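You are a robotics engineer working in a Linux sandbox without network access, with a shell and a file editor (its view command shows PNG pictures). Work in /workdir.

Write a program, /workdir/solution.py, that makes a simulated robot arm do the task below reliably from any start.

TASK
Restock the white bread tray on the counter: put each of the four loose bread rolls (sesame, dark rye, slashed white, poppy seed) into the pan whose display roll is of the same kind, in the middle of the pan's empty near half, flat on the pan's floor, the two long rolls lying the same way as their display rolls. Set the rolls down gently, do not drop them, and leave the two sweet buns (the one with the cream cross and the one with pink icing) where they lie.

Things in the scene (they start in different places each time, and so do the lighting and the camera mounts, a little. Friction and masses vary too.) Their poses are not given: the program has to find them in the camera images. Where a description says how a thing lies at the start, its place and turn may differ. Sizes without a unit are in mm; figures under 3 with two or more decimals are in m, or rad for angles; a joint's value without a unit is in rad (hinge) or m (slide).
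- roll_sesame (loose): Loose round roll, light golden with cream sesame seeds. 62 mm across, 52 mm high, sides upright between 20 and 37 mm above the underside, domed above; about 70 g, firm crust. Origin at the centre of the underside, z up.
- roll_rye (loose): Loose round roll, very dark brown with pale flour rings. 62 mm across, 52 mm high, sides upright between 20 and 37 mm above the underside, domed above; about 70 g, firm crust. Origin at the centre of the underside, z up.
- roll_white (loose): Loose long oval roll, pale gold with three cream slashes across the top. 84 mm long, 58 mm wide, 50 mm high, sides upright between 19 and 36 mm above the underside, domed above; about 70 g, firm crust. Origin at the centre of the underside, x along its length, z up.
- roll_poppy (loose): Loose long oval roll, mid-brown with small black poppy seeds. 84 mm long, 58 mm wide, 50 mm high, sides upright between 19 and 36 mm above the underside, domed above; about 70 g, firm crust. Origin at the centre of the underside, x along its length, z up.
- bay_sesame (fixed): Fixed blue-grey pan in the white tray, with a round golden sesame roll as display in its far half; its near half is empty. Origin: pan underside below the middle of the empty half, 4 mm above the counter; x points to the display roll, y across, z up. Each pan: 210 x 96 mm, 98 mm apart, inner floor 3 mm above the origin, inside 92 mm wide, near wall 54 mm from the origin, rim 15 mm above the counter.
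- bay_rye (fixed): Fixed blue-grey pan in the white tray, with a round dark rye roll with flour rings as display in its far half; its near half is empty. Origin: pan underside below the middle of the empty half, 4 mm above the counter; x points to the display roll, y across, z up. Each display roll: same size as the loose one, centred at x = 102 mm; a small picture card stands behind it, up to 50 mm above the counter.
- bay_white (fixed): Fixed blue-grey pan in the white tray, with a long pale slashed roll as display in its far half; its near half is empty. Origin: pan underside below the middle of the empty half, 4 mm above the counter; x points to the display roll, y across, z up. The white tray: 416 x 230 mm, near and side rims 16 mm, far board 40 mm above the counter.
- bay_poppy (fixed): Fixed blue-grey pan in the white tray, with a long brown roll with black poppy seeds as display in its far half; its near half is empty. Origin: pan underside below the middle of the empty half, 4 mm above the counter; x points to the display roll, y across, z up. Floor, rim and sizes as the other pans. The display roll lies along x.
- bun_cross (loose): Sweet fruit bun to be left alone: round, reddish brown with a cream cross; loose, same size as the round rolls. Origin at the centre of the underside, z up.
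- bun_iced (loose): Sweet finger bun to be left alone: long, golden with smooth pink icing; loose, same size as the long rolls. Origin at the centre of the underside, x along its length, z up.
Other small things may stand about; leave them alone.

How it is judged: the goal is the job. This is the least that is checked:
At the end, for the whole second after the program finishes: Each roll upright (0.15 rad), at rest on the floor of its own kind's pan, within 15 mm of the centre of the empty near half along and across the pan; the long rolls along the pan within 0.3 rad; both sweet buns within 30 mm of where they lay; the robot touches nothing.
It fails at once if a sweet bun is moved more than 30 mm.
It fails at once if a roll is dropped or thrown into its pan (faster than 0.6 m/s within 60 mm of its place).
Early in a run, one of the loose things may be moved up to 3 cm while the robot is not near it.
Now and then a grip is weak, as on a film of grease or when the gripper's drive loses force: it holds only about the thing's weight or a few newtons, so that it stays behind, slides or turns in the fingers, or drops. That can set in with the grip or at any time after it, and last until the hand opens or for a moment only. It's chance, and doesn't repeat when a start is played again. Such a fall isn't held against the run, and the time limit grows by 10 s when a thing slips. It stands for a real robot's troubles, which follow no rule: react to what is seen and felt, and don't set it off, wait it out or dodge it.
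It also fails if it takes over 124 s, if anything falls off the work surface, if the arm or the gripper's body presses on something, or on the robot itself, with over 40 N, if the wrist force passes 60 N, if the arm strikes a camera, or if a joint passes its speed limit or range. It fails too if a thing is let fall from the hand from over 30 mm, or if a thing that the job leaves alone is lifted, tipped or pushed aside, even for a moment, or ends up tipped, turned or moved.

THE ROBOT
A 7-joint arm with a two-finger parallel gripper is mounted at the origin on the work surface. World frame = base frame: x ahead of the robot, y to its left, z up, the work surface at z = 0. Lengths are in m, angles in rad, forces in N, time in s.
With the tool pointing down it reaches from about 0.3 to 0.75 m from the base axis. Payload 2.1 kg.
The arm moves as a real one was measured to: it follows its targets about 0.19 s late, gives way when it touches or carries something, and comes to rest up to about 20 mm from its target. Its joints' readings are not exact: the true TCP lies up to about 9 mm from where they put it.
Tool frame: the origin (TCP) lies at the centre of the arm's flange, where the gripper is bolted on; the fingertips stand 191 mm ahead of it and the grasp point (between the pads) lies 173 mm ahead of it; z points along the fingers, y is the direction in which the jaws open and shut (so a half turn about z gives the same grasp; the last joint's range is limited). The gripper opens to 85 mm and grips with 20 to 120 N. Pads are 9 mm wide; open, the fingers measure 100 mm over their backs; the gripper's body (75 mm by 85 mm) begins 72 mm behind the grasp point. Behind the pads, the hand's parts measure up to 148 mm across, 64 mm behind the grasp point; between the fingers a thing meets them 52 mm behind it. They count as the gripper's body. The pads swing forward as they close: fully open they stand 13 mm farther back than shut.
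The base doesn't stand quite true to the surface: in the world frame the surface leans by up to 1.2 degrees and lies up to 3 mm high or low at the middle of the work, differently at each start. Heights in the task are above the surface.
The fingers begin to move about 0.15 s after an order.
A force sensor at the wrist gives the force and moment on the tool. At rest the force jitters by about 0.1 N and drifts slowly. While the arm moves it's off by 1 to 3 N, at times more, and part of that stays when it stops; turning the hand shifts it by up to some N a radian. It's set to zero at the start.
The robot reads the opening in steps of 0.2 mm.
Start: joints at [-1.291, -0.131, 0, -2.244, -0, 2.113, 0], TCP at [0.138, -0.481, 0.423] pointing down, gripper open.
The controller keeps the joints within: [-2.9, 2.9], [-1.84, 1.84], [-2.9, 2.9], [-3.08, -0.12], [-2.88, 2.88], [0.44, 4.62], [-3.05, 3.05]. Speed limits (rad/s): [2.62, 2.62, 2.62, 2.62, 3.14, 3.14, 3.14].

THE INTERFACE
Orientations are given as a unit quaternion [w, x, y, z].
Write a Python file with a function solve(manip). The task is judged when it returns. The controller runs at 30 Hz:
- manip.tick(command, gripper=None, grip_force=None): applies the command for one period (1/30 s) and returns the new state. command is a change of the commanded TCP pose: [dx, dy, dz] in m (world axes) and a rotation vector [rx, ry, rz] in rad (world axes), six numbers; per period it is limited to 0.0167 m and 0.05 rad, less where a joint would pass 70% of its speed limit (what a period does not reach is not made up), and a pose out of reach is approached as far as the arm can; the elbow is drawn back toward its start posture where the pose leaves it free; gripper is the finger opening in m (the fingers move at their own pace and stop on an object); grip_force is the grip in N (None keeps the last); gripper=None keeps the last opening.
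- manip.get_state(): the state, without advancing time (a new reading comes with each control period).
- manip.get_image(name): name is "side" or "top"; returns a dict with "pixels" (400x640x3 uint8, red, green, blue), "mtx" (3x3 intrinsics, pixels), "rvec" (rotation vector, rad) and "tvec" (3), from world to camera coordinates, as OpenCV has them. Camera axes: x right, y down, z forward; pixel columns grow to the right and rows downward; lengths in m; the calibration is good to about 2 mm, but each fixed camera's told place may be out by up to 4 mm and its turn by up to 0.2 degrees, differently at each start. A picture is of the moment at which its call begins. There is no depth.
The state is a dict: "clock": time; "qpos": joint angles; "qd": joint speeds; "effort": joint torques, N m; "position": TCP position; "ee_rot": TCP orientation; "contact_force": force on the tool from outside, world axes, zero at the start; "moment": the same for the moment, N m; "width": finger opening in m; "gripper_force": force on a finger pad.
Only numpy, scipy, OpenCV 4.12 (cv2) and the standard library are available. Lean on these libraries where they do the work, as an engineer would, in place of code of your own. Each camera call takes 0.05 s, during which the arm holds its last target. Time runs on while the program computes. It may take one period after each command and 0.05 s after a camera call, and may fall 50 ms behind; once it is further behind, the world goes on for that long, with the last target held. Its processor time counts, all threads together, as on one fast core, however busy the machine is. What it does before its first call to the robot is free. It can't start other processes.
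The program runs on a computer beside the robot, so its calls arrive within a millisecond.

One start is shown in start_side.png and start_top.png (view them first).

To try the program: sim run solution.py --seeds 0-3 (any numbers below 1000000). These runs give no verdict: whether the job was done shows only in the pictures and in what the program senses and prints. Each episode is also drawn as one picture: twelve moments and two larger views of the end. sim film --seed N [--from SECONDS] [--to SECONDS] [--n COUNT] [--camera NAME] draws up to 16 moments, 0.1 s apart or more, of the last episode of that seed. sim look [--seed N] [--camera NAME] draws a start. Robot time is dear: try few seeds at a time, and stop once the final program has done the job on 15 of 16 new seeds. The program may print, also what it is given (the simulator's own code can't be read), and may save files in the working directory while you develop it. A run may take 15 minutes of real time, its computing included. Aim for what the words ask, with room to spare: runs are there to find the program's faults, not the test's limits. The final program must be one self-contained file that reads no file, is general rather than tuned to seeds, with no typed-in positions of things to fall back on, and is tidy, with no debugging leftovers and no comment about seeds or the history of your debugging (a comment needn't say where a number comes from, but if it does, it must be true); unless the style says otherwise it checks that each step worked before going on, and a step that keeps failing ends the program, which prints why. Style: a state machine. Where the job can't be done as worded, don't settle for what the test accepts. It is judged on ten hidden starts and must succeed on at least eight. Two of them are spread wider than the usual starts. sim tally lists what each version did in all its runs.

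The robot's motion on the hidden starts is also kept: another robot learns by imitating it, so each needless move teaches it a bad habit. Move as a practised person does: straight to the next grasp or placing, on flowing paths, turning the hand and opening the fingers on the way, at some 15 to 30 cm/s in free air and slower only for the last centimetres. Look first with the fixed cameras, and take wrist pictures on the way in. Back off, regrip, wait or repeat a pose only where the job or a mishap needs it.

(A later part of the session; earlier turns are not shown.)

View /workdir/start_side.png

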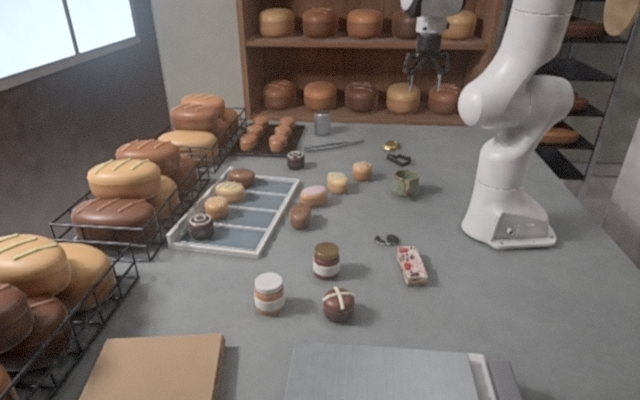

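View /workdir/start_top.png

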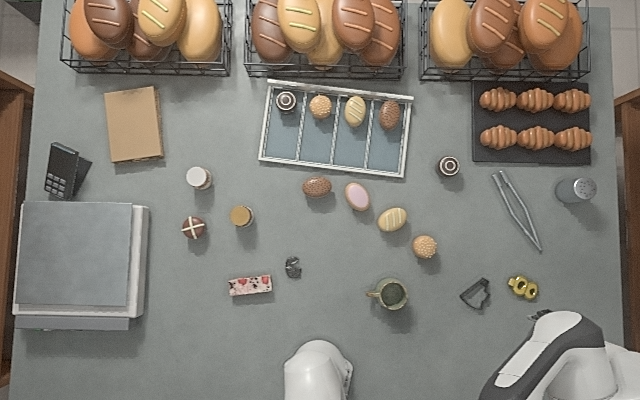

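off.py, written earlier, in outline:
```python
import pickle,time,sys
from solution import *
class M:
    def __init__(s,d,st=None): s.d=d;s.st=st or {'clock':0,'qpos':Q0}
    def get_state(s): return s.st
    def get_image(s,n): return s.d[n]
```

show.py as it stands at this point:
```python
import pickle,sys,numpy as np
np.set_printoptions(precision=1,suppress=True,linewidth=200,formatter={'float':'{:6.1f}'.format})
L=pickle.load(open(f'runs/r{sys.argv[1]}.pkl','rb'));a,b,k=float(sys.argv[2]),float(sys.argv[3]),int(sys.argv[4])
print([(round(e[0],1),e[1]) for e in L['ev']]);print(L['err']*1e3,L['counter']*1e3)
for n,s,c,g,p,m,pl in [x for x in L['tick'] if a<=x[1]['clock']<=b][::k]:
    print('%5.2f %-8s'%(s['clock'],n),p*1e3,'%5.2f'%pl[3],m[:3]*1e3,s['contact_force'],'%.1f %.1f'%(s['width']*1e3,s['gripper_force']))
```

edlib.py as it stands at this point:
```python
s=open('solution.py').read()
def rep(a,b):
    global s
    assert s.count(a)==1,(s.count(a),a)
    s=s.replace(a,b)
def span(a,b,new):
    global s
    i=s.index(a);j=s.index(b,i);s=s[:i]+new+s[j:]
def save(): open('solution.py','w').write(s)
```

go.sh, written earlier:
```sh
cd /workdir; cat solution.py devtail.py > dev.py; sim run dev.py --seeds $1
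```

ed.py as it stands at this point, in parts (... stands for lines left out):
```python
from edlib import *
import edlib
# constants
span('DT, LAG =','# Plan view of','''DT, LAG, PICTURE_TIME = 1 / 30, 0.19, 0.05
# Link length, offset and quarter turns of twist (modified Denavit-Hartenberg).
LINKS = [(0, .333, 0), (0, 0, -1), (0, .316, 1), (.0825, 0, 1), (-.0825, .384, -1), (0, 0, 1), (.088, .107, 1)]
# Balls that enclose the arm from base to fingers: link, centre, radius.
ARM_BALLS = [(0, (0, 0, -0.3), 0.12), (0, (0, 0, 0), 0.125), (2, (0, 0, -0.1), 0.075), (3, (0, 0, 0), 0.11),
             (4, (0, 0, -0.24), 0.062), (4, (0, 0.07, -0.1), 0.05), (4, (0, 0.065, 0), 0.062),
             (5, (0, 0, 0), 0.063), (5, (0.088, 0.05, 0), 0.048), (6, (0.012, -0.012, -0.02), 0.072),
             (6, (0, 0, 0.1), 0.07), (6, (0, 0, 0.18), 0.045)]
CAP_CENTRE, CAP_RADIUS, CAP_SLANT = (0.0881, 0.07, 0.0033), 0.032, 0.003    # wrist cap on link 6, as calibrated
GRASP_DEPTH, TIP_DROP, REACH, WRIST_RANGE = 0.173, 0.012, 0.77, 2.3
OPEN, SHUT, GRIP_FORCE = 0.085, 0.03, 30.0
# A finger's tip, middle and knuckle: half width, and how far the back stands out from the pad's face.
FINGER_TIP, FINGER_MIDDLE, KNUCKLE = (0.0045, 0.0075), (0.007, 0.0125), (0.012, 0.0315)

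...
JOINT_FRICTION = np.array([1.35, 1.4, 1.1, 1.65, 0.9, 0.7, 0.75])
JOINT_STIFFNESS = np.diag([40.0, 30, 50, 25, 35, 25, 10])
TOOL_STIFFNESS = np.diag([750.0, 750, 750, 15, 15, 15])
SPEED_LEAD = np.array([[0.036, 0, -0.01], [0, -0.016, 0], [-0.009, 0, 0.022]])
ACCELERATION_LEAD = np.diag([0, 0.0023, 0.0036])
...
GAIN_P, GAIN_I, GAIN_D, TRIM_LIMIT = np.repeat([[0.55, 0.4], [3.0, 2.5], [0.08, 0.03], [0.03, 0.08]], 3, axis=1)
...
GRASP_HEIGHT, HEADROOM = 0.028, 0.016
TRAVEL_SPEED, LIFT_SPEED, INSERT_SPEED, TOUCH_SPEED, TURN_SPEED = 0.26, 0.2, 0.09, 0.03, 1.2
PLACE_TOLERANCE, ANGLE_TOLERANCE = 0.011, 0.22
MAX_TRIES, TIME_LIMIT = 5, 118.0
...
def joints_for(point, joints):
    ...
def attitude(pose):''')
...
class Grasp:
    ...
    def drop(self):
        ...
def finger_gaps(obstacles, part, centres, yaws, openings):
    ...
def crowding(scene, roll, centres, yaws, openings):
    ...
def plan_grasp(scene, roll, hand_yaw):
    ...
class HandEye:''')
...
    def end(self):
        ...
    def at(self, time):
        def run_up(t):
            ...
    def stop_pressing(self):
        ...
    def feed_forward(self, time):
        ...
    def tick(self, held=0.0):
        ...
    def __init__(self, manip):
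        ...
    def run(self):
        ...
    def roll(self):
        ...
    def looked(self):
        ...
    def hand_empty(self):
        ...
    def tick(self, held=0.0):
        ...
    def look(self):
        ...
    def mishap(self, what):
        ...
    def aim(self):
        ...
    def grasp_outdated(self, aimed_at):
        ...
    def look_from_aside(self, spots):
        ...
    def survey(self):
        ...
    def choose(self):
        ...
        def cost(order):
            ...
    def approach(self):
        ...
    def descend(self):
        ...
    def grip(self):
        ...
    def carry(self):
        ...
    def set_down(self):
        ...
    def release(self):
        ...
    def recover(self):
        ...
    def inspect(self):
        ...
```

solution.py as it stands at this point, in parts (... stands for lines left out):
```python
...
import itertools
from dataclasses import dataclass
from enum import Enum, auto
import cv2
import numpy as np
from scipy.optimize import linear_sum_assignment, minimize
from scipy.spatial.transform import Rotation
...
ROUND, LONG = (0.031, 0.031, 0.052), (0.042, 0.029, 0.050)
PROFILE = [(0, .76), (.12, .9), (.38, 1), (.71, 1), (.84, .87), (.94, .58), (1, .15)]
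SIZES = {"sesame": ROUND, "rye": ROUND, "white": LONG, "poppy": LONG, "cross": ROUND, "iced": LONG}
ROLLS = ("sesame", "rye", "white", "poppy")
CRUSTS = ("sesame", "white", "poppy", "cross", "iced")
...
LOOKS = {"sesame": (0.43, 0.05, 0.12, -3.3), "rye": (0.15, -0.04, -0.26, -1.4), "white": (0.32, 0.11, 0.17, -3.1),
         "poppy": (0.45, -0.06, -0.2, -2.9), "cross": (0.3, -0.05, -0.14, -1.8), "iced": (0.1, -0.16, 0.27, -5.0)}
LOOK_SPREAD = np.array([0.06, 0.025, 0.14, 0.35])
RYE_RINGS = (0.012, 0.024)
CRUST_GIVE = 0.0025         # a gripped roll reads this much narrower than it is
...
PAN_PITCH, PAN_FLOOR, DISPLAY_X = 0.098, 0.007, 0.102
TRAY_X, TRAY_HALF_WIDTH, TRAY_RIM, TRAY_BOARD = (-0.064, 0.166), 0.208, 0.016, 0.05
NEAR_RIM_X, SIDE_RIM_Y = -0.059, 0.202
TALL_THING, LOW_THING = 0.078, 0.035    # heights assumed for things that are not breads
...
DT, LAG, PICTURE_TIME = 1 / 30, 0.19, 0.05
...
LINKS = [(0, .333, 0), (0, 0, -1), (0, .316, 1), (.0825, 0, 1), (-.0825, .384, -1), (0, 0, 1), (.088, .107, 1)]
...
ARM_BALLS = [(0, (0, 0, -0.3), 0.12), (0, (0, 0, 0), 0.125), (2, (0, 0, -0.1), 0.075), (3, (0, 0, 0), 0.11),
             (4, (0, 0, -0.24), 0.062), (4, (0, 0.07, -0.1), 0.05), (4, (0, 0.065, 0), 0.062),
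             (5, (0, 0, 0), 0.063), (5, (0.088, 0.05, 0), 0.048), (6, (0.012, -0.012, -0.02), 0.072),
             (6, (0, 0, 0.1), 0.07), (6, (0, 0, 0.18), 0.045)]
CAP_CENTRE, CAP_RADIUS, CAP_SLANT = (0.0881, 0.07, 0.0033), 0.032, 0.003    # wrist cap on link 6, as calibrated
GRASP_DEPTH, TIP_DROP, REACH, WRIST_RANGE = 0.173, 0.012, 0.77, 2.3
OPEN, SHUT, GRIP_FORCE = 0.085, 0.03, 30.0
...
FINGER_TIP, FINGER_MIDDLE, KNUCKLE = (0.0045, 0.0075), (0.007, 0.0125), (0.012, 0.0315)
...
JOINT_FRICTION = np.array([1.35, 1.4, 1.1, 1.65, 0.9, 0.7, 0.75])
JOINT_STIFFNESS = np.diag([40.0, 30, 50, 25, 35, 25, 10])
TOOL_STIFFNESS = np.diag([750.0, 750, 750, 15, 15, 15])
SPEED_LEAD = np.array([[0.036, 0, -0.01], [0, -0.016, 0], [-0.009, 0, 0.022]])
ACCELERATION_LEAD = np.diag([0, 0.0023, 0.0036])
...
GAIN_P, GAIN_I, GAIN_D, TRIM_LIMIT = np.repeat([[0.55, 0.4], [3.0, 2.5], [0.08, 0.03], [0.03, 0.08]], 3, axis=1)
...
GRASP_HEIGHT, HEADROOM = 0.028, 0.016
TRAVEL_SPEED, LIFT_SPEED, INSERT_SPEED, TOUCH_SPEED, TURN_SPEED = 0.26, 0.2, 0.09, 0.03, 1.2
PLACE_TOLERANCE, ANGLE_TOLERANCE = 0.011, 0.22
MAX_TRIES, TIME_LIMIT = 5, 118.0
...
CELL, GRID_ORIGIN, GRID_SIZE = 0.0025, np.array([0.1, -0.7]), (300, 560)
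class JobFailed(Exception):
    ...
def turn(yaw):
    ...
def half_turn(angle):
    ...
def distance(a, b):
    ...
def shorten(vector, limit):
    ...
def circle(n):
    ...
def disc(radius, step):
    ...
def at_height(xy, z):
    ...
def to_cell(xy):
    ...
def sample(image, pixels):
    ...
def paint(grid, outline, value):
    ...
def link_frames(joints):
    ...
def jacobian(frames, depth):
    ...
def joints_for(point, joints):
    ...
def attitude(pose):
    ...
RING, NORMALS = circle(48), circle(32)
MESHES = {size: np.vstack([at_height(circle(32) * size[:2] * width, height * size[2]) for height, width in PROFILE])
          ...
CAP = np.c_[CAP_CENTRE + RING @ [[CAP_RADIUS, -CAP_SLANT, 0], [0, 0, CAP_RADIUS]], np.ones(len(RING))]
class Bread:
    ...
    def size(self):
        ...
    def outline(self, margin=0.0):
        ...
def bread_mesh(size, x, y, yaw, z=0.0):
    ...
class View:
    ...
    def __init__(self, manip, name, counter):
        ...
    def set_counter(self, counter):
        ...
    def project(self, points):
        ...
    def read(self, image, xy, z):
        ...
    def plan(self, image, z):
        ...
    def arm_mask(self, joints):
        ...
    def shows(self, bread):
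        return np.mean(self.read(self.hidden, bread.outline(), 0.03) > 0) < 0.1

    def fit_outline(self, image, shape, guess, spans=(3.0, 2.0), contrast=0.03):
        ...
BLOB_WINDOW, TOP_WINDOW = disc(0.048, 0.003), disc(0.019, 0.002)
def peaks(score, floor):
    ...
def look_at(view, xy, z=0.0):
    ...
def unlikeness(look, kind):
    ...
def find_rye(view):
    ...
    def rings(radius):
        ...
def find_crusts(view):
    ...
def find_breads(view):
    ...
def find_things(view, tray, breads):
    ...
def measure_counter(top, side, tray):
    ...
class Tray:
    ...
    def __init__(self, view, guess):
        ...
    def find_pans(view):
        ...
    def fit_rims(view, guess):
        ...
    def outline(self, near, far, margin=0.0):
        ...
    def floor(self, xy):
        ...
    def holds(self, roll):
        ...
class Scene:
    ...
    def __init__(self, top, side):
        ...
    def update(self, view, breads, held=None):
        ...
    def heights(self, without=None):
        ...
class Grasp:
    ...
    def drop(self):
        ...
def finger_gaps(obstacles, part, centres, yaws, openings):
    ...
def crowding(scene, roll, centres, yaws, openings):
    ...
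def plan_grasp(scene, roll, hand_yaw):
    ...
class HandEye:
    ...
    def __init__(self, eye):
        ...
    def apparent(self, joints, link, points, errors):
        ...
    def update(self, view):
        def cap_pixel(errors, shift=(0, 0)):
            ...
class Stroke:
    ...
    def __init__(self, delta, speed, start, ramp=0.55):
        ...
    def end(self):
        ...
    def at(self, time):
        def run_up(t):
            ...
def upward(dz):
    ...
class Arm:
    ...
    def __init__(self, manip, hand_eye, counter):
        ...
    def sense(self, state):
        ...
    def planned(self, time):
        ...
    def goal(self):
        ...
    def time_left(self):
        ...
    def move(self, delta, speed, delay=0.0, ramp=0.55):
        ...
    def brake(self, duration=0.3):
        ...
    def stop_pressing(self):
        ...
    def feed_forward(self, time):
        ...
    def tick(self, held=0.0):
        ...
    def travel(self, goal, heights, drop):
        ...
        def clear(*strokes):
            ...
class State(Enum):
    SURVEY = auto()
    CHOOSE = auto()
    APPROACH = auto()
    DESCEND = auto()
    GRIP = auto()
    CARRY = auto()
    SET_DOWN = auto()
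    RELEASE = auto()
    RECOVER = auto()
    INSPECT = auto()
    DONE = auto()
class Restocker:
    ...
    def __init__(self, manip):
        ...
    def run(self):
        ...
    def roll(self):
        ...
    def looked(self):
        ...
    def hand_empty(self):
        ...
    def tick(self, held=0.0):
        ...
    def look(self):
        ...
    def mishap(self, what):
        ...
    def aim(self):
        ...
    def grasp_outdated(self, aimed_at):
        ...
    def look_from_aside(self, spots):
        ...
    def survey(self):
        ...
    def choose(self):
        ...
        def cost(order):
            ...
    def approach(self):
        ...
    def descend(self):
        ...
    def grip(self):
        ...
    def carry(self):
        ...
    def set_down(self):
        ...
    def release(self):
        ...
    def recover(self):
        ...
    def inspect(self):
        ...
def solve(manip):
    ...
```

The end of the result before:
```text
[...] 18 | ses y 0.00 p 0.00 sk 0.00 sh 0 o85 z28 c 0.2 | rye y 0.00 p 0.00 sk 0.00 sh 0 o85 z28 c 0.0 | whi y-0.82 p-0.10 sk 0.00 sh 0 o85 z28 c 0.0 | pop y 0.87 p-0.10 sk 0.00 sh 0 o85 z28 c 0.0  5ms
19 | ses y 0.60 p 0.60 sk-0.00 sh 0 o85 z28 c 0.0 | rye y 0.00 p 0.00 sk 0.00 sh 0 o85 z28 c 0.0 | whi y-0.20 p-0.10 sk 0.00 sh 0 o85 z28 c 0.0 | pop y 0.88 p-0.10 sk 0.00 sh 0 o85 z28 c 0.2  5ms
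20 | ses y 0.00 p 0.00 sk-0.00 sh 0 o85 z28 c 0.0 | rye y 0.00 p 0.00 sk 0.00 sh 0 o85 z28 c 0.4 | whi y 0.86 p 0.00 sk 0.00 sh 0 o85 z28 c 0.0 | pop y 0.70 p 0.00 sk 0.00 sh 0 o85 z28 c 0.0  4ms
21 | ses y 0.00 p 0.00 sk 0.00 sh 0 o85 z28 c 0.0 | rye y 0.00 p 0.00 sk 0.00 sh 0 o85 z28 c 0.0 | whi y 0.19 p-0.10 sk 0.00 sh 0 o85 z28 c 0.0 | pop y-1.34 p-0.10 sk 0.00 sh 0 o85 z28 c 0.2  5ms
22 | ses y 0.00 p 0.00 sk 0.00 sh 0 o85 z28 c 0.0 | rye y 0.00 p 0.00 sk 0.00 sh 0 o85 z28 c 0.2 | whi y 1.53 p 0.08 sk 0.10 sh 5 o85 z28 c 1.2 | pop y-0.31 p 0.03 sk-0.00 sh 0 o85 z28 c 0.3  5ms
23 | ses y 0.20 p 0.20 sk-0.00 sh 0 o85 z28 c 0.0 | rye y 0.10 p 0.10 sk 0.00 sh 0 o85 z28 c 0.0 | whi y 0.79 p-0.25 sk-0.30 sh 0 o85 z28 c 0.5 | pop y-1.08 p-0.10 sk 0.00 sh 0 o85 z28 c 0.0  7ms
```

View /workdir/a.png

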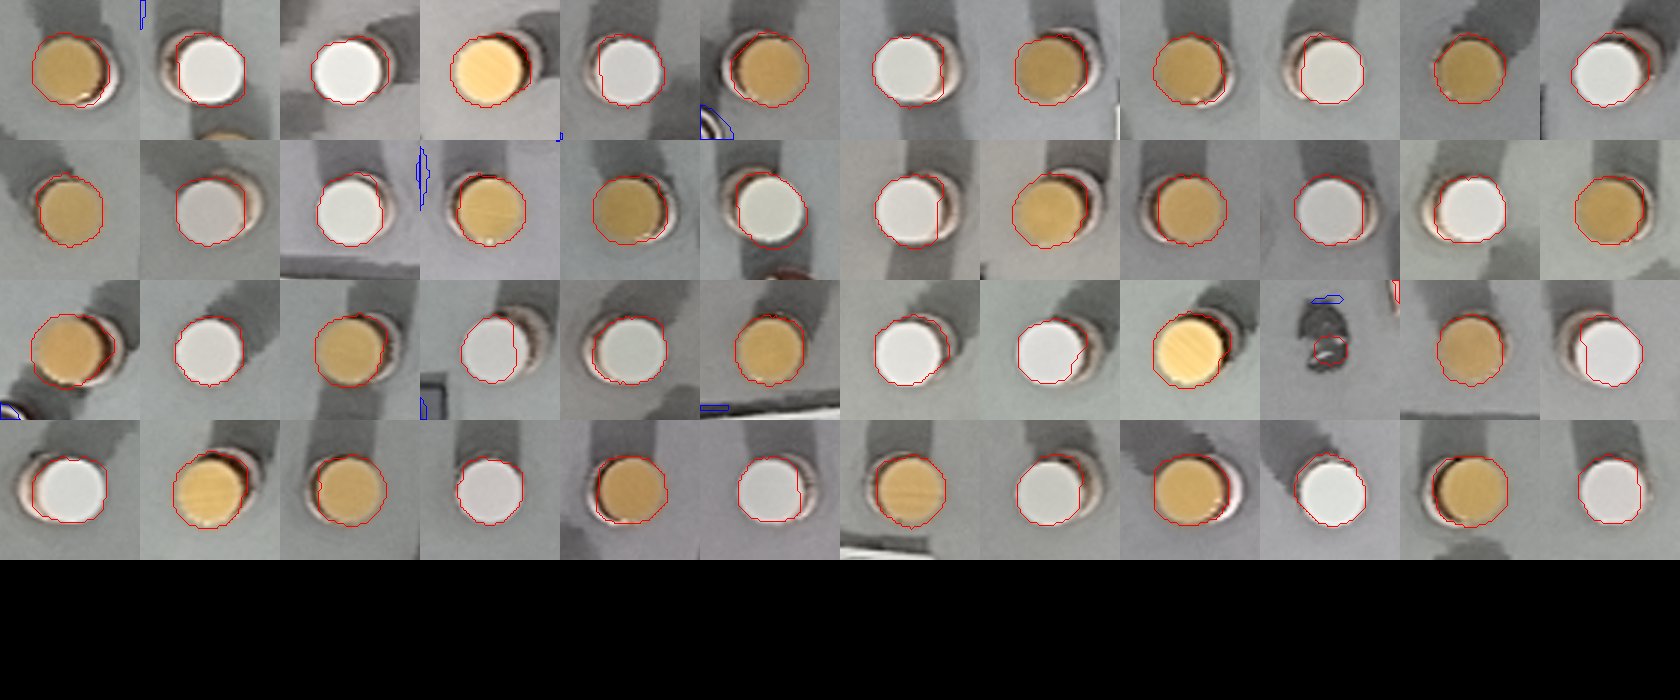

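```bash
cd /workdir; cat > dif.py <<'E'
# first vs last top picture, plus a numeric check that nothing but the rolls moved
from off import *
O=[]
for r in sys.argv[1:]:
    L=pickle.load(open(f'runs/r{r}.pkl','rb'));I=[x for x in L['img'] if x[0]=='top']
    V=[View(M({'top':x[2]},x[1]),'top',L['counter']) for x in I];v0=V[0]
    sd=View(M({'side':L['img'][0][2]},L['img'][0][1]),'side',np.zeros(3));sc=Scene(View(M({'top':I[0][2]},I[0][1]),'top',np.zeros(3)),sd)
    n,lab,st,cen=cv2.connectedComponentsWithStats((sc.things>.06).astype('u1'))
    pts=[('thing',GRID_ORIGIN+CELL*cen[i][::-1]) for i in range(1,n) if 200<st[i,4]<1200]+[(k,sc.breads[k].xy) for k in('cross','iced') if k in sc.breads]
    out=[]
    for nm,xy in pts:
        if np.hypot(*xy)>.72:continue
        c=tuple(v0.project(np.r_[xy,.05]));tp=cv2.getRectSubPix(I[0][2]['pixels'],(27,27),c);h=[]
        for v,x in zip(V,I):
            if cv2.getRectSubPix(v.hidden,(35,35),c).any():continue
            m=cv2.matchTemplate(cv2.getRectSubPix(x[2]['pixels'],(57,57),c),tp,cv2.TM_CCOEFF_NORMED);_,q,_,l=cv2.minMaxLoc(m)
            h.append((round(v.time,1),l[0]-15,l[1]-15))
        ch=[b for a,b in zip(h,h[1:]) if a[1:]!=b[1:]]
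        if ch or not h or h[-1][0]<V[-1].time-9:out.append((nm,xy.round(2).tolist(),ch,'last seen',h[-1][0] if h else None))
    print(r,out)
    O.append(I[-1][2]['pixels'][50:330,110:530,::-1])
O+=[O[0]*0]*(-len(O)%4)
cv2.imwrite('a.png',np.vstack([np.hstack(O[i:i+4]) for i in range(0,len(O),4)]))
E
bash go.sh 7,12,22,23 | grep -v drawn;  python3 ana.py 8 9 10 11;OMP_NUM_THREADS=1 python3 dif.py 8 9 10 11
```

View /workdir/a.png

```text
seed 7: ran (31.66 s, 0.19 s of it while the program computed)
  peaks (forces smoothed over 0.04 s; joint_speed as a share of its limit): {'wrist_N': 10.21, 'joint_speed': 0.33}
  printed:
    All four rolls lie in their pans.
    end errors {'sesame': ([5.1, 1.0], ''), 'rye': ([2.5, -0.5], ''), 'white': ([2.1, -2.3], -0.0), 'poppy': ([1.7, 1.1], 0.14)}
    buns moved {'cross': 0.4, 'iced': 0.1}
    log 10
seed 12: ran (34.88 s, 0.51 s of it while the program computed)
  peaks (forces smoothed over 0.04 s; joint_speed as a share of its limit): {'wrist_N': 12.84, 'joint_speed': 0.56}
  printed:
    All four rolls lie in their pans.
    end errors {'sesame': ([2.5, -1.0], ''), 'rye': ([1.5, -5.2], ''), 'white': ([1.6, -1.4], 0.01), 'poppy': ([1.1, 0.6], 0.01)}
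    buns moved {'cross': 0.5, 'iced': 0.4}
    log 11
seed 22: ran (29.37 s, 0.41 s of it while the program computed)
  peaks (forces smoothed over 0.04 s; joint_speed as a share of its limit): {'wrist_N': 12.21, 'joint_speed': 0.34}
  printed:
    All four rolls lie in their pans.
    end errors {'sesame': ([2.8, -2.3], ''), 'rye': ([2.6, -5.2], ''), 'white': ([1.1, -0.1], 0.0), 'poppy': ([2.2, 0.4], 0.02)}
    buns moved {'cross': 0.0, 'iced': 0.2}
    log 8
seed 23: ran (28.58 s, 0.68 s of it while the program computed)
  peaks (forces smoothed over 0.04 s; joint_speed as a share of its limit): {'wrist_N': 13.37, 'joint_speed': 0.52}
  printed:
    All four rolls lie in their pans.
    end errors {'sesame': ([3.9, 0.0], ''), 'rye': ([2.2, -0.9], ''), 'white': ([-1.5, -0.4], 0.15), 'poppy': ([-0.9, 1.4], -0.06)}
    buns moved {'cross': 0.3, 'iced': 0.4}
    log 9
4 run
8 sesame descmiss 2.4 grasp [-0.3  1.2] z 29.2 w 58.9 place [0.4 0.1] dz -0.1 roll-hand [ 2.5 -2.4] yaws -0.79 -0.79
8 rye    descmiss 2.0 grasp [-0.8  0.4] z 30.4 w 59.0 place [ 1.8 -0.6] dz -2.7 roll-hand [ 0.5 -4.5] yaws -0.79 -0.79
8 poppy  descmiss 2.8 grasp [-5.   0.7] z 30.2 w 54.1 place [-4.4 -1. ] dz -0.8 roll-hand [6.6 1.5] yaws -0.41 -0.02
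9 MOVED poppy [-13.9  -9.3] seen 5.2833
9 white  descmiss 4.6 grasp [2.7 8.8] z 29.6 w 56.2 place [-8.5 -0.8] dz 1.4 roll-hand [6.9 0.5] yaws -2.26 -0.20
9 poppy  descmiss 4.7 grasp [-1.4 -0.3] z 30.3 w 55.3 place [0.5 0.5] dz 1.1 roll-hand [-1.1  1. ] yaws -0.97 -0.05
9 rye    descmiss 3.1 grasp [-0.9  0. ] z 29.6 w 59.3 place [-0.1 -1.5] dz 3.2 roll-hand [2.2 0.4] yaws 0.15 0.15
10 MOVED poppy [22.8  8. ] seen 3.0083
10 white  descmiss 1.9 grasp [-2.8  1.4] z 28.6 w 54.8 place [ 0.4 -0.5] dz 0.6 roll-hand [ 1.4 -2. ] yaws 0.11 -0.06
10 rye    descmiss 4.3 grasp [-0.6  0.7] z 29.5 w 59.3 place [0.6 0.2] dz -0.2 roll-hand [ 1.8 -0.8] yaws -0.06 -0.06
10 sesame descmiss 1.8 grasp [-1.   0.1] z 30.1 w 59.3 place [ 2.9 -0. ] dz -3.3 roll-hand [2.3 0.6] yaws -0.06 -0.06
11 MOVED poppy [ 6.2 -6.2] seen 16.525
11 rye    descmiss 1.9 grasp [-0.8  0.6] z 30.5 w 58.0 place [ 0.3 -0.1] dz -1.0 roll-hand [ 0.8 -5.2] yaws -1.19 -1.19
11 white  descmiss 2.6 grasp [0.2 0.8] z 34.3 w 55.0 place [ 0.1 -0.5] dz 0.4 roll-hand [ 1.4 -0.8] yaws 0.00 -0.08
11 sesame descmiss 3.1 grasp [-0.5 -0.3] z 29.4 w 59.3 place [ 0.2 -0.2] dz -0.4 roll-hand [ 1.9 -1. ] yaws -0.08 -0.08
11 poppy  descmiss 2.0 grasp [ 0.3 -0.3] z 30.6 w 56.9 place [0.1 0. ] dz -0.9 roll-hand [-11.5   2.1] yaws -0.26 -0.08
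hand radial,lateral; vision x,y [-2.2 -0.7  0.3  1.1] res [1.1 3.4] [-0.1  0.2]
8 [('thing', [0.22, 0.19], [], 'last seen', 11.3)]
9 [('thing', [0.22, 0.19], [], 'last seen', 15.5), ('thing', [0.27, 0.08], [], 'last seen', 10.9)]
10 []
11 [('thing', [0.37, -0.02], [], 'last seen', 22.5), ('cross', [0.39, 0.09], [], 'last seen', 16.5)]
```

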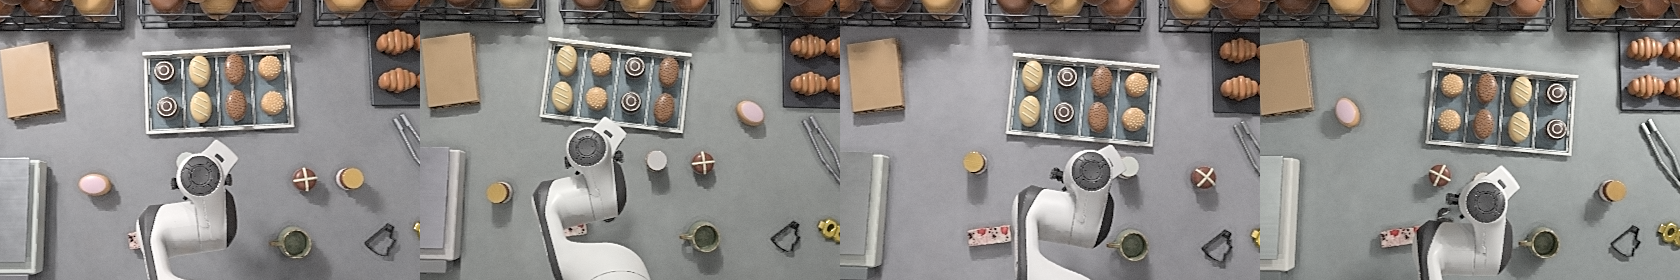

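```bash
cd /workdir; python3 - <<'E'
from off import *
for r in (9,11):
    L=pickle.load(open(f'runs/r{r}.pkl','rb'));T=L['tick'];t=np.array([x[1]['clock'] for x in T]);it=np.array([x[1]['clock'] for x in L['img']])
    print(r,[(round(a,2),T[i+1][0],round(b-a-DT-.05*np.sum((it>=a-1e-6)&(it<b-1e-6)),3)) for i,(a,b) in enumerate(zip(t,t[1:])) if b-a-DT-.05*np.sum((it>=a-1e-6)&(it<b-1e-6))>.005],t[0])
O=[]
for n,s,sh in L['img']:
    if n=='top':
        v=View(M({n:sh},s),n,L['counter']);B=[b for b in find_breads(v) if b.kind=='poppy' and b.xy[1]>.1]
        for b in B:print('%.1f'%s['clock'],b.xy*1e3,'%.2f %.1f'%(b.yaw,b.doubt),v.shows(b))
        if 15<s['clock']<17.2:
            a=sh['pixels'][:,:,::-1].copy();cv2.drawContours(a,cv2.findContours(v.hidden,1,1)[0],-1,(0,0,255));O.append(cv2.resize(a[80:300,130:350],None,fx=2,fy=2))
cv2.imwrite('a.png',np.hstack(O))
import cProfile,pstats
sc=Scene(View(M({'top':L['img'][1][2]}),'top',np.zeros(3)),View(M({'side':L['img'][0][2]}),'side',np.zeros(3)));he=HandEye(v.eye)
n,s,sh=L['img'][12]
def f():
  for _ in range(10):
    v=View(M({n:sh},s),n,L['counter']);he.update(v);sc.update(v,find_breads(v))
cProfile.run('f()','/tmp/p');pstats.Stats('/tmp/p').sort_stats('cumtime').print_stats(22)
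E
```

View /workdir/a.png

```text
9 [] 0.7667
11 [] 0.6417
0.3 [508.7 249.9] 2.52 1.5 True
0.6 [508.8 249.9] 2.52 1.5 True
1.0 [508.7 249.9] 2.53 1.5 True
1.3 [508.8 249.9] 2.52 1.5 True
1.6 [508.7 249.9] 2.52 1.5 True
1.9 [508.9 249.9] 2.52 1.4 True
3.0 [508.7 249.9] 2.53 1.4 True
4.1 [508.7 249.9] 2.53 1.4 True
6.3 [508.7 249.9] 2.53 1.4 True
6.9 [508.7 249.9] 2.53 1.4 True
7.6 [508.7 249.8] 2.53 1.4 True
9.1 [508.8 249.9] 2.53 1.4 True
10.2 [508.8 249.9] 2.52 1.4 True
12.0 [508.8 249.9] 2.53 1.5 True
12.7 [508.7 249.9] 2.53 1.4 True
13.3 [508.7 250. ] 2.52 1.5 True
14.0 [390.3 284.8] 2.75 4.5 False
14.0 [508.8 249.9] 2.52 1.5 False
15.5 [512.7 249.2] 2.31 3.7 False
16.5 [514.9 243.7] 2.88 2.4 True
18.7 [509.  252.3] 2.61 3.6 False
19.4 [509.1 253. ] 2.64 3.4 False
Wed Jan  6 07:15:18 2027    /tmp/p

         214574 function calls in 1.576 seconds

   Ordered by: cumulative time
   List reduced from 234 to 22 due to restriction <22>

   ncalls  tottime  percall  cumtime  percall filename:lineno(function)
        1    0.000    0.000    1.576    1.576 {built-in method builtins.exec}
        1    0.000    0.000    1.576    1.576 <string>:1(<module>)
        1    0.001    0.001    1.576    1.576 <stdin>:16(f)
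       10    0.001    0.000    1.094    0.109 /workdir/solution.py:327(find_breads)
      110    0.035    0.000    0.772    0.007 /workdir/solution.py:303(find_crusts)
      200    0.135    0.001    0.448    0.002 /workdir/solution.py:238(fit_outline)
       30    0.043    0.001    0.315    0.010 /workdir/solution.py:286(find_rye)
     1700    0.005    0.000    0.282    0.000 /workdir/solution.py:215(read)
       10    0.010    0.001    0.260    0.026 /workdir/solution.py:459(update)
       10    0.048    0.005    0.208    0.021 /workdir/solution.py:332(find_things)
     3500    0.175    0.000    0.175    0.000 /workdir/solution.py:211(project)
       10    0.037    0.004    0.138    0.014 /workdir/solution.py:188(__init__)
       60    0.002    0.000    0.135    0.002 /workdir/solution.py:218(plan)
       60    0.132    0.002    0.132    0.002 {warpPerspective}
     1520    0.011    0.000    0.123    0.000 /workdir/solution.py:318(<lambda>)
      270    0.004    0.000    0.118    0.000 /workdir/solution.py:275(look_at)
     1570    0.037    0.000    0.116    0.000 /workdir/solution.py:180(bread_mesh)
     1350    0.010    0.000    0.112    0.000 /workdir/solution.py:277(<genexpr>)
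     2150    0.012    0.000    0.093    0.000 /workdir/solution.py:118(sample)
       10    0.005    0.000    0.084    0.008 /workdir/solution.py:563(update)
       40    0.003    0.000    0.067    0.002 /workdir/solution.py:350(<genexpr>)
```

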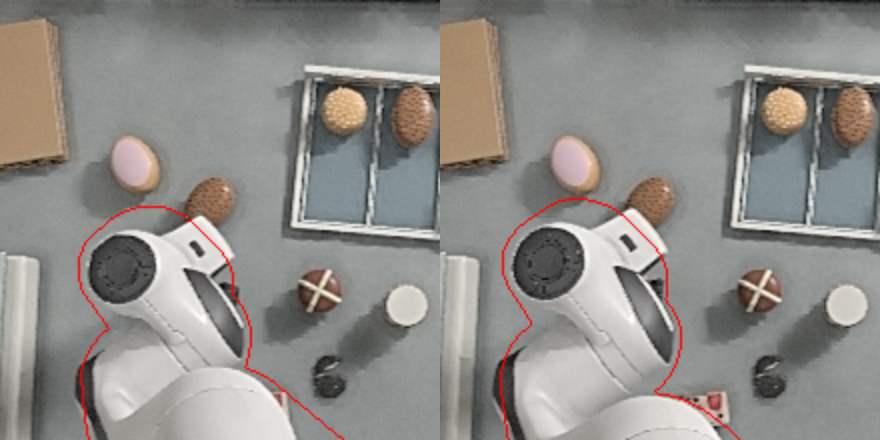

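```bash
cd /workdir; python3 show.py 11 0 1.3 1 | tail -n +3; cat > capcal.py <<'E'
from off import *
import os
from scipy.optimize import least_squares
np.set_printoptions(precision=2)
D=[]
for r in sys.argv[1:]:
    if os.path.exists(f'runs/c{r}.pkl'): D.append(pickle.load(open(f'runs/c{r}.pkl','rb')));continue
    L=pickle.load(open(f'runs/r{r}.pkl','rb'));T=L['tick'];t=np.array([x[1]['clock'] for x in T]);ev=L['ev'];obs=[];seen=[]
    at=lambda c:T[min(np.searchsorted(t,c),len(T)-1)]
    for n,s,sh in L['img']:
        if n!='top':continue
        v=View(M({n:sh},s),n,L['counter']);seen+=[b for b in find_breads(v) if not v.read(v.hidden,b.outline(.025),.03).any()]
        v.set_counter(np.zeros(3));rim=(CAP@link_frames(v.joints)[5].T)[:,:3]
        x,f=v.fit_outline(-v.light,lambda x:rim+(*x,0),[0,0],(7.,3.,2.),.15)
        if f>.7:obs.append((s['clock'],s['qpos'],v.project(rim.mean(0)+(*x,0))))
    P=[]
    for i,e in enumerate(ev):
        if e[1]=='release' and ev[i-3][1]=='grip':
            k=e[2];g=at(ev[i-2][0]+.1);p=at(e[0]+.15)
            fin=[b.xy for b in seen if b.kind==k and b.seen>e[0] and distance(b.xy,p[4])<.03];ini=[b.xy for b in seen if b.kind==k and b.seen<ev[i-3][0] and distance(b.xy,g[4])<.015]
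            if fin and ini:P.append((k,g[1]['qpos'],g[6][3],ini[-1],p[1]['qpos'],p[6][3],fin[0]+(v.eye[:2]-fin[0])*.007/v.eye[2],g[1]['width']))
    D.append((v.camera,v.eye,obs,P,L['counter']));pickle.dump(D[-1],open(f'runs/c{r}.pkl','wb'))
def res(c,sig=(.003,.0025,.002),show=0):
    out=[];cr=[]
    for cam,eye,obs,P,cn in D:
        he=HandEye(eye);e0=np.zeros(13);e0[:6]=c[7:13]
        def px(e):
            p=np.array([cam@np.r_[he.apparent(q,5,np.r_[c[:3],1],e+e0),1] for _,q,_ in obs]);return (p[:,:2]/p[:,2:]).ravel()
        z=np.ravel([o[2] for o in obs]);p0=px(np.zeros(13));J=np.stack([(px(1e-5*d)-p0)/1e-5 for d in np.eye(13)],1)
        sg=np.repeat(sig,[7,3,3]);e=np.linalg.solve(J.T@J/.36+np.diag(sg**-2),J.T@(z-p0)/.36)
        cr+=[e/sg,(z-p0-J@e)/.6]
        H=lambda q:he.apparent(q,6,np.array([0,0,.173,1]),e+e0)[:2]
        for k,qg,yg,r0,qp,yp,r1,w in P:
            fx=lambda r:r-c[3:5]*(k!='rye')-(r-eye[:2])*(c[5] if k=='rye' else c[6])
            o=(fx(r1)-H(qp))@turn(yp);ih=((fx(r0)-H(qg))@turn(yg))[0];o[0]-=ih;out.append(o*1e3)
            if show>1 and abs(o).max()>.002:print(k,r0,'%.2f %.2f'%(yg,yp),o*1e3,'%.1f'%(w*1e3))
    if show:print(len(out),np.mean(out,0),np.std(out,0),np.abs(out).max(0))
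    return np.r_[np.ravel(out),np.concatenate(cr),c[3:]/.004]
c0=np.r_[CAP_CENTRE,np.zeros(10)];res(c0,show=2)
for free in([0,1,2],[0,1,2,3,4,5,6],list(range(13))):
    def full(x):c=c0.copy();c[free]=x;return c
    r=least_squares(lambda x:res(full(x)),c0[free],x_scale=1e-3);print(full(r.x)*1e3,r.cost);res(full(r.x),show=1+(len(free)==13))
E
cat > ed.py <<'E'
from edlib import *
import edlib
rep('''(6, (0.012, -0.012, -0.02), 0.072),
             (6, (0, 0, 0.1), 0.07),''','''(6, (0.04, 0.04, -0.025), 0.045),
             (6, (0, 0, -0.02), 0.055), (6, (0, 0, 0.1), 0.07),''')
rep('np.mean(self.read(self.hidden, bread.outline(), 0.03) > 0) < 0.1','not self.read(self.hidden, bread.outline(), 0.03).any()')
edlib.save()
E
python3 ed.py; OMP_NUM_THREADS=1 python3 capcal.py 0 1 2 3 4 5 6 7 8 9 10 11
```

```text
 0.64 approach [ 137.9 -479.9  244.5] -1.29 [   0.0    0.0    0.0] [  -0.0   -0.1    0.1] 85.5 0.0
 0.72 approach [ 137.9 -479.9  244.6] -1.29 [   0.0    0.1   -0.1] [  -0.0    0.1    0.1] 85.5 0.0
 0.76 approach [ 137.9 -479.9  244.6] -1.29 [   0.0    0.0   -0.0] [  -0.1   -0.2    0.0] 85.5 0.0
 0.79 approach [ 137.9 -479.9  244.5] -1.29 [   0.0    0.0   -0.0] [  -0.2    0.1    0.0] 85.0 0.0
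 0.82 approach [ 137.9 -479.9  244.5] -1.29 [  -0.0    0.0   -0.0] [  -0.6   -0.0    0.1] 85.0 0.0
 0.86 approach [ 138.0 -479.9  244.6] -1.29 [  -0.1    0.0   -0.0] [  -0.7    0.3    0.0] 85.0 0.0
 0.89 approach [ 138.2 -479.8  244.4] -1.29 [  -0.1   -0.1    0.1] [  -0.7   -0.3    0.2] 85.0 0.0
 0.93 approach [ 138.7 -479.6  244.2] -1.28 [  -0.2   -0.2    0.3] [  -0.7   -0.3    0.3] 85.0 0.0
 0.96 approach [ 139.4 -479.4  243.8] -1.28 [  -0.1   -0.4    0.7] [  -1.0    0.2    0.6] 85.0 0.0
 1.04 approach [ 140.6 -479.0  243.5] -1.28 [   0.0   -0.6    1.1] [  -2.1    0.6    0.2] 85.0 0.0
 1.07 approach [ 146.4 -478.1  242.6] -1.27 [   0.7   -0.8    1.9] [  -1.0    0.0   -0.5] 85.0 0.0
 1.11 approach [ 150.1 -477.8  242.4] -1.27 [   1.0   -0.7    2.2] [  -2.3   -1.0   -0.3] 85.0 0.0
 1.14 approach [ 154.3 -477.6  242.2] -1.27 [   1.5   -0.4    2.3] [  -1.5   -0.0   -0.4] 85.0 0.0
 1.18 approach [ 159.3 -477.8  242.0] -1.26 [   2.0    0.4    2.5] [  -2.2    0.2   -0.3] 85.0 0.0
 1.21 approach [ 165.4 -478.3  241.8] -1.26 [   2.3    1.5    2.6] [  -2.5   -0.2   -0.3] 85.0 0.0
 1.24 approach [ 172.3 -478.4  241.2] -1.26 [   2.4    2.4    2.7] [  -1.0   -1.5   -1.3] 85.0 0.0
 1.27 approach [ 179.9 -478.3  240.3] -1.26 [   2.3    3.1    2.8] [  -0.6    0.1    0.5] 85.0 0.0
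sesame [0.45 0.01] 0.41 0.41 [3.24 2.76] 59.3
rye [ 0.51 -0.3 ] -1.19 -1.19 [ 1.91 -2.08] 59.8
white [0.53 0.39] 0.68 -0.12 [ 3.86 -0.46] 55.1
sesame [0.44 0.04] 0.08 0.08 [2.68 0.38] 59.3
rye [ 0.45 -0.2 ] 0.02 0.02 [2.29 1.43] 58.4
rye [0.5  0.11] -0.10 -0.10 [2.34 0.91] 59.5
sesame [0.38 0.24] -0.05 -0.05 [ 2.62 -1.37] 59.2
rye [ 0.44 -0.01] 0.57 0.57 [ 3.4  -0.36] 59.5
sesame [ 0.43 -0.08] -0.79 -0.79 [2.14 0.36] 58.9
rye [ 0.6  -0.28] -0.79 -0.79 [ 3.05 -2.48] 59.0
white [ 0.39 -0.31] -2.26 -0.20 [-0.36  2.06] 56.2
rye [ 0.42 -0.45] -1.19 -1.19 [ 3.08 -0.75] 58.0
poppy [0.51 0.25] -0.26 -0.08 [-3.47  1.21] 56.9
47 [0.96 0.01] [1.48 0.97] [3.86 2.76]
[87.56 71.17  3.17  0.    0.    0.    0.    0.    0.    0.    0.    0.    0.  ] 128.2278365996458
47 [0.94 0.08] [1.47 0.97] [3.77 2.61]
[87.38 70.53  3.11 -0.44  0.09 -2.14 -0.5   0.    0.    0.    0.    0.    0.  ] 125.68321065110551
47 [1.05 0.05] [1.46 0.89] [3.88 2.25]
[86.13 73.78  1.51  1.06 -0.26  3.21  4.82 -0.43  4.11  2.84 -5.2   8.4  -6.41] 87.17437640639518
sesame [0.45 0.01] 0.41 0.41 [1.66 2.24] 59.3
white [0.53 0.39] 0.68 -0.12 [ 3.5  -0.62] 55.1
rye [ 0.44 -0.01] 0.57 0.57 [ 2.89 -1.47] 59.5
rye [ 0.6  -0.28] -0.79 -0.79 [ 2.46 -0.77] 59.0
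poppy [0.65 0.3 ] -0.41 -0.02 [2.03 1.55] 54.1
white [ 0.39 -0.31] -2.26 -0.20 [-0.14  2.48] 56.2
rye [ 0.42 -0.45] -1.19 -1.19 [2.77 0.6 ] 58.0
poppy [0.51 0.25] -0.26 -0.08 [-3.11  1.61] 56.9
47 [0.8  0.02] [1.18 0.8 ] [3.5  2.48]
```

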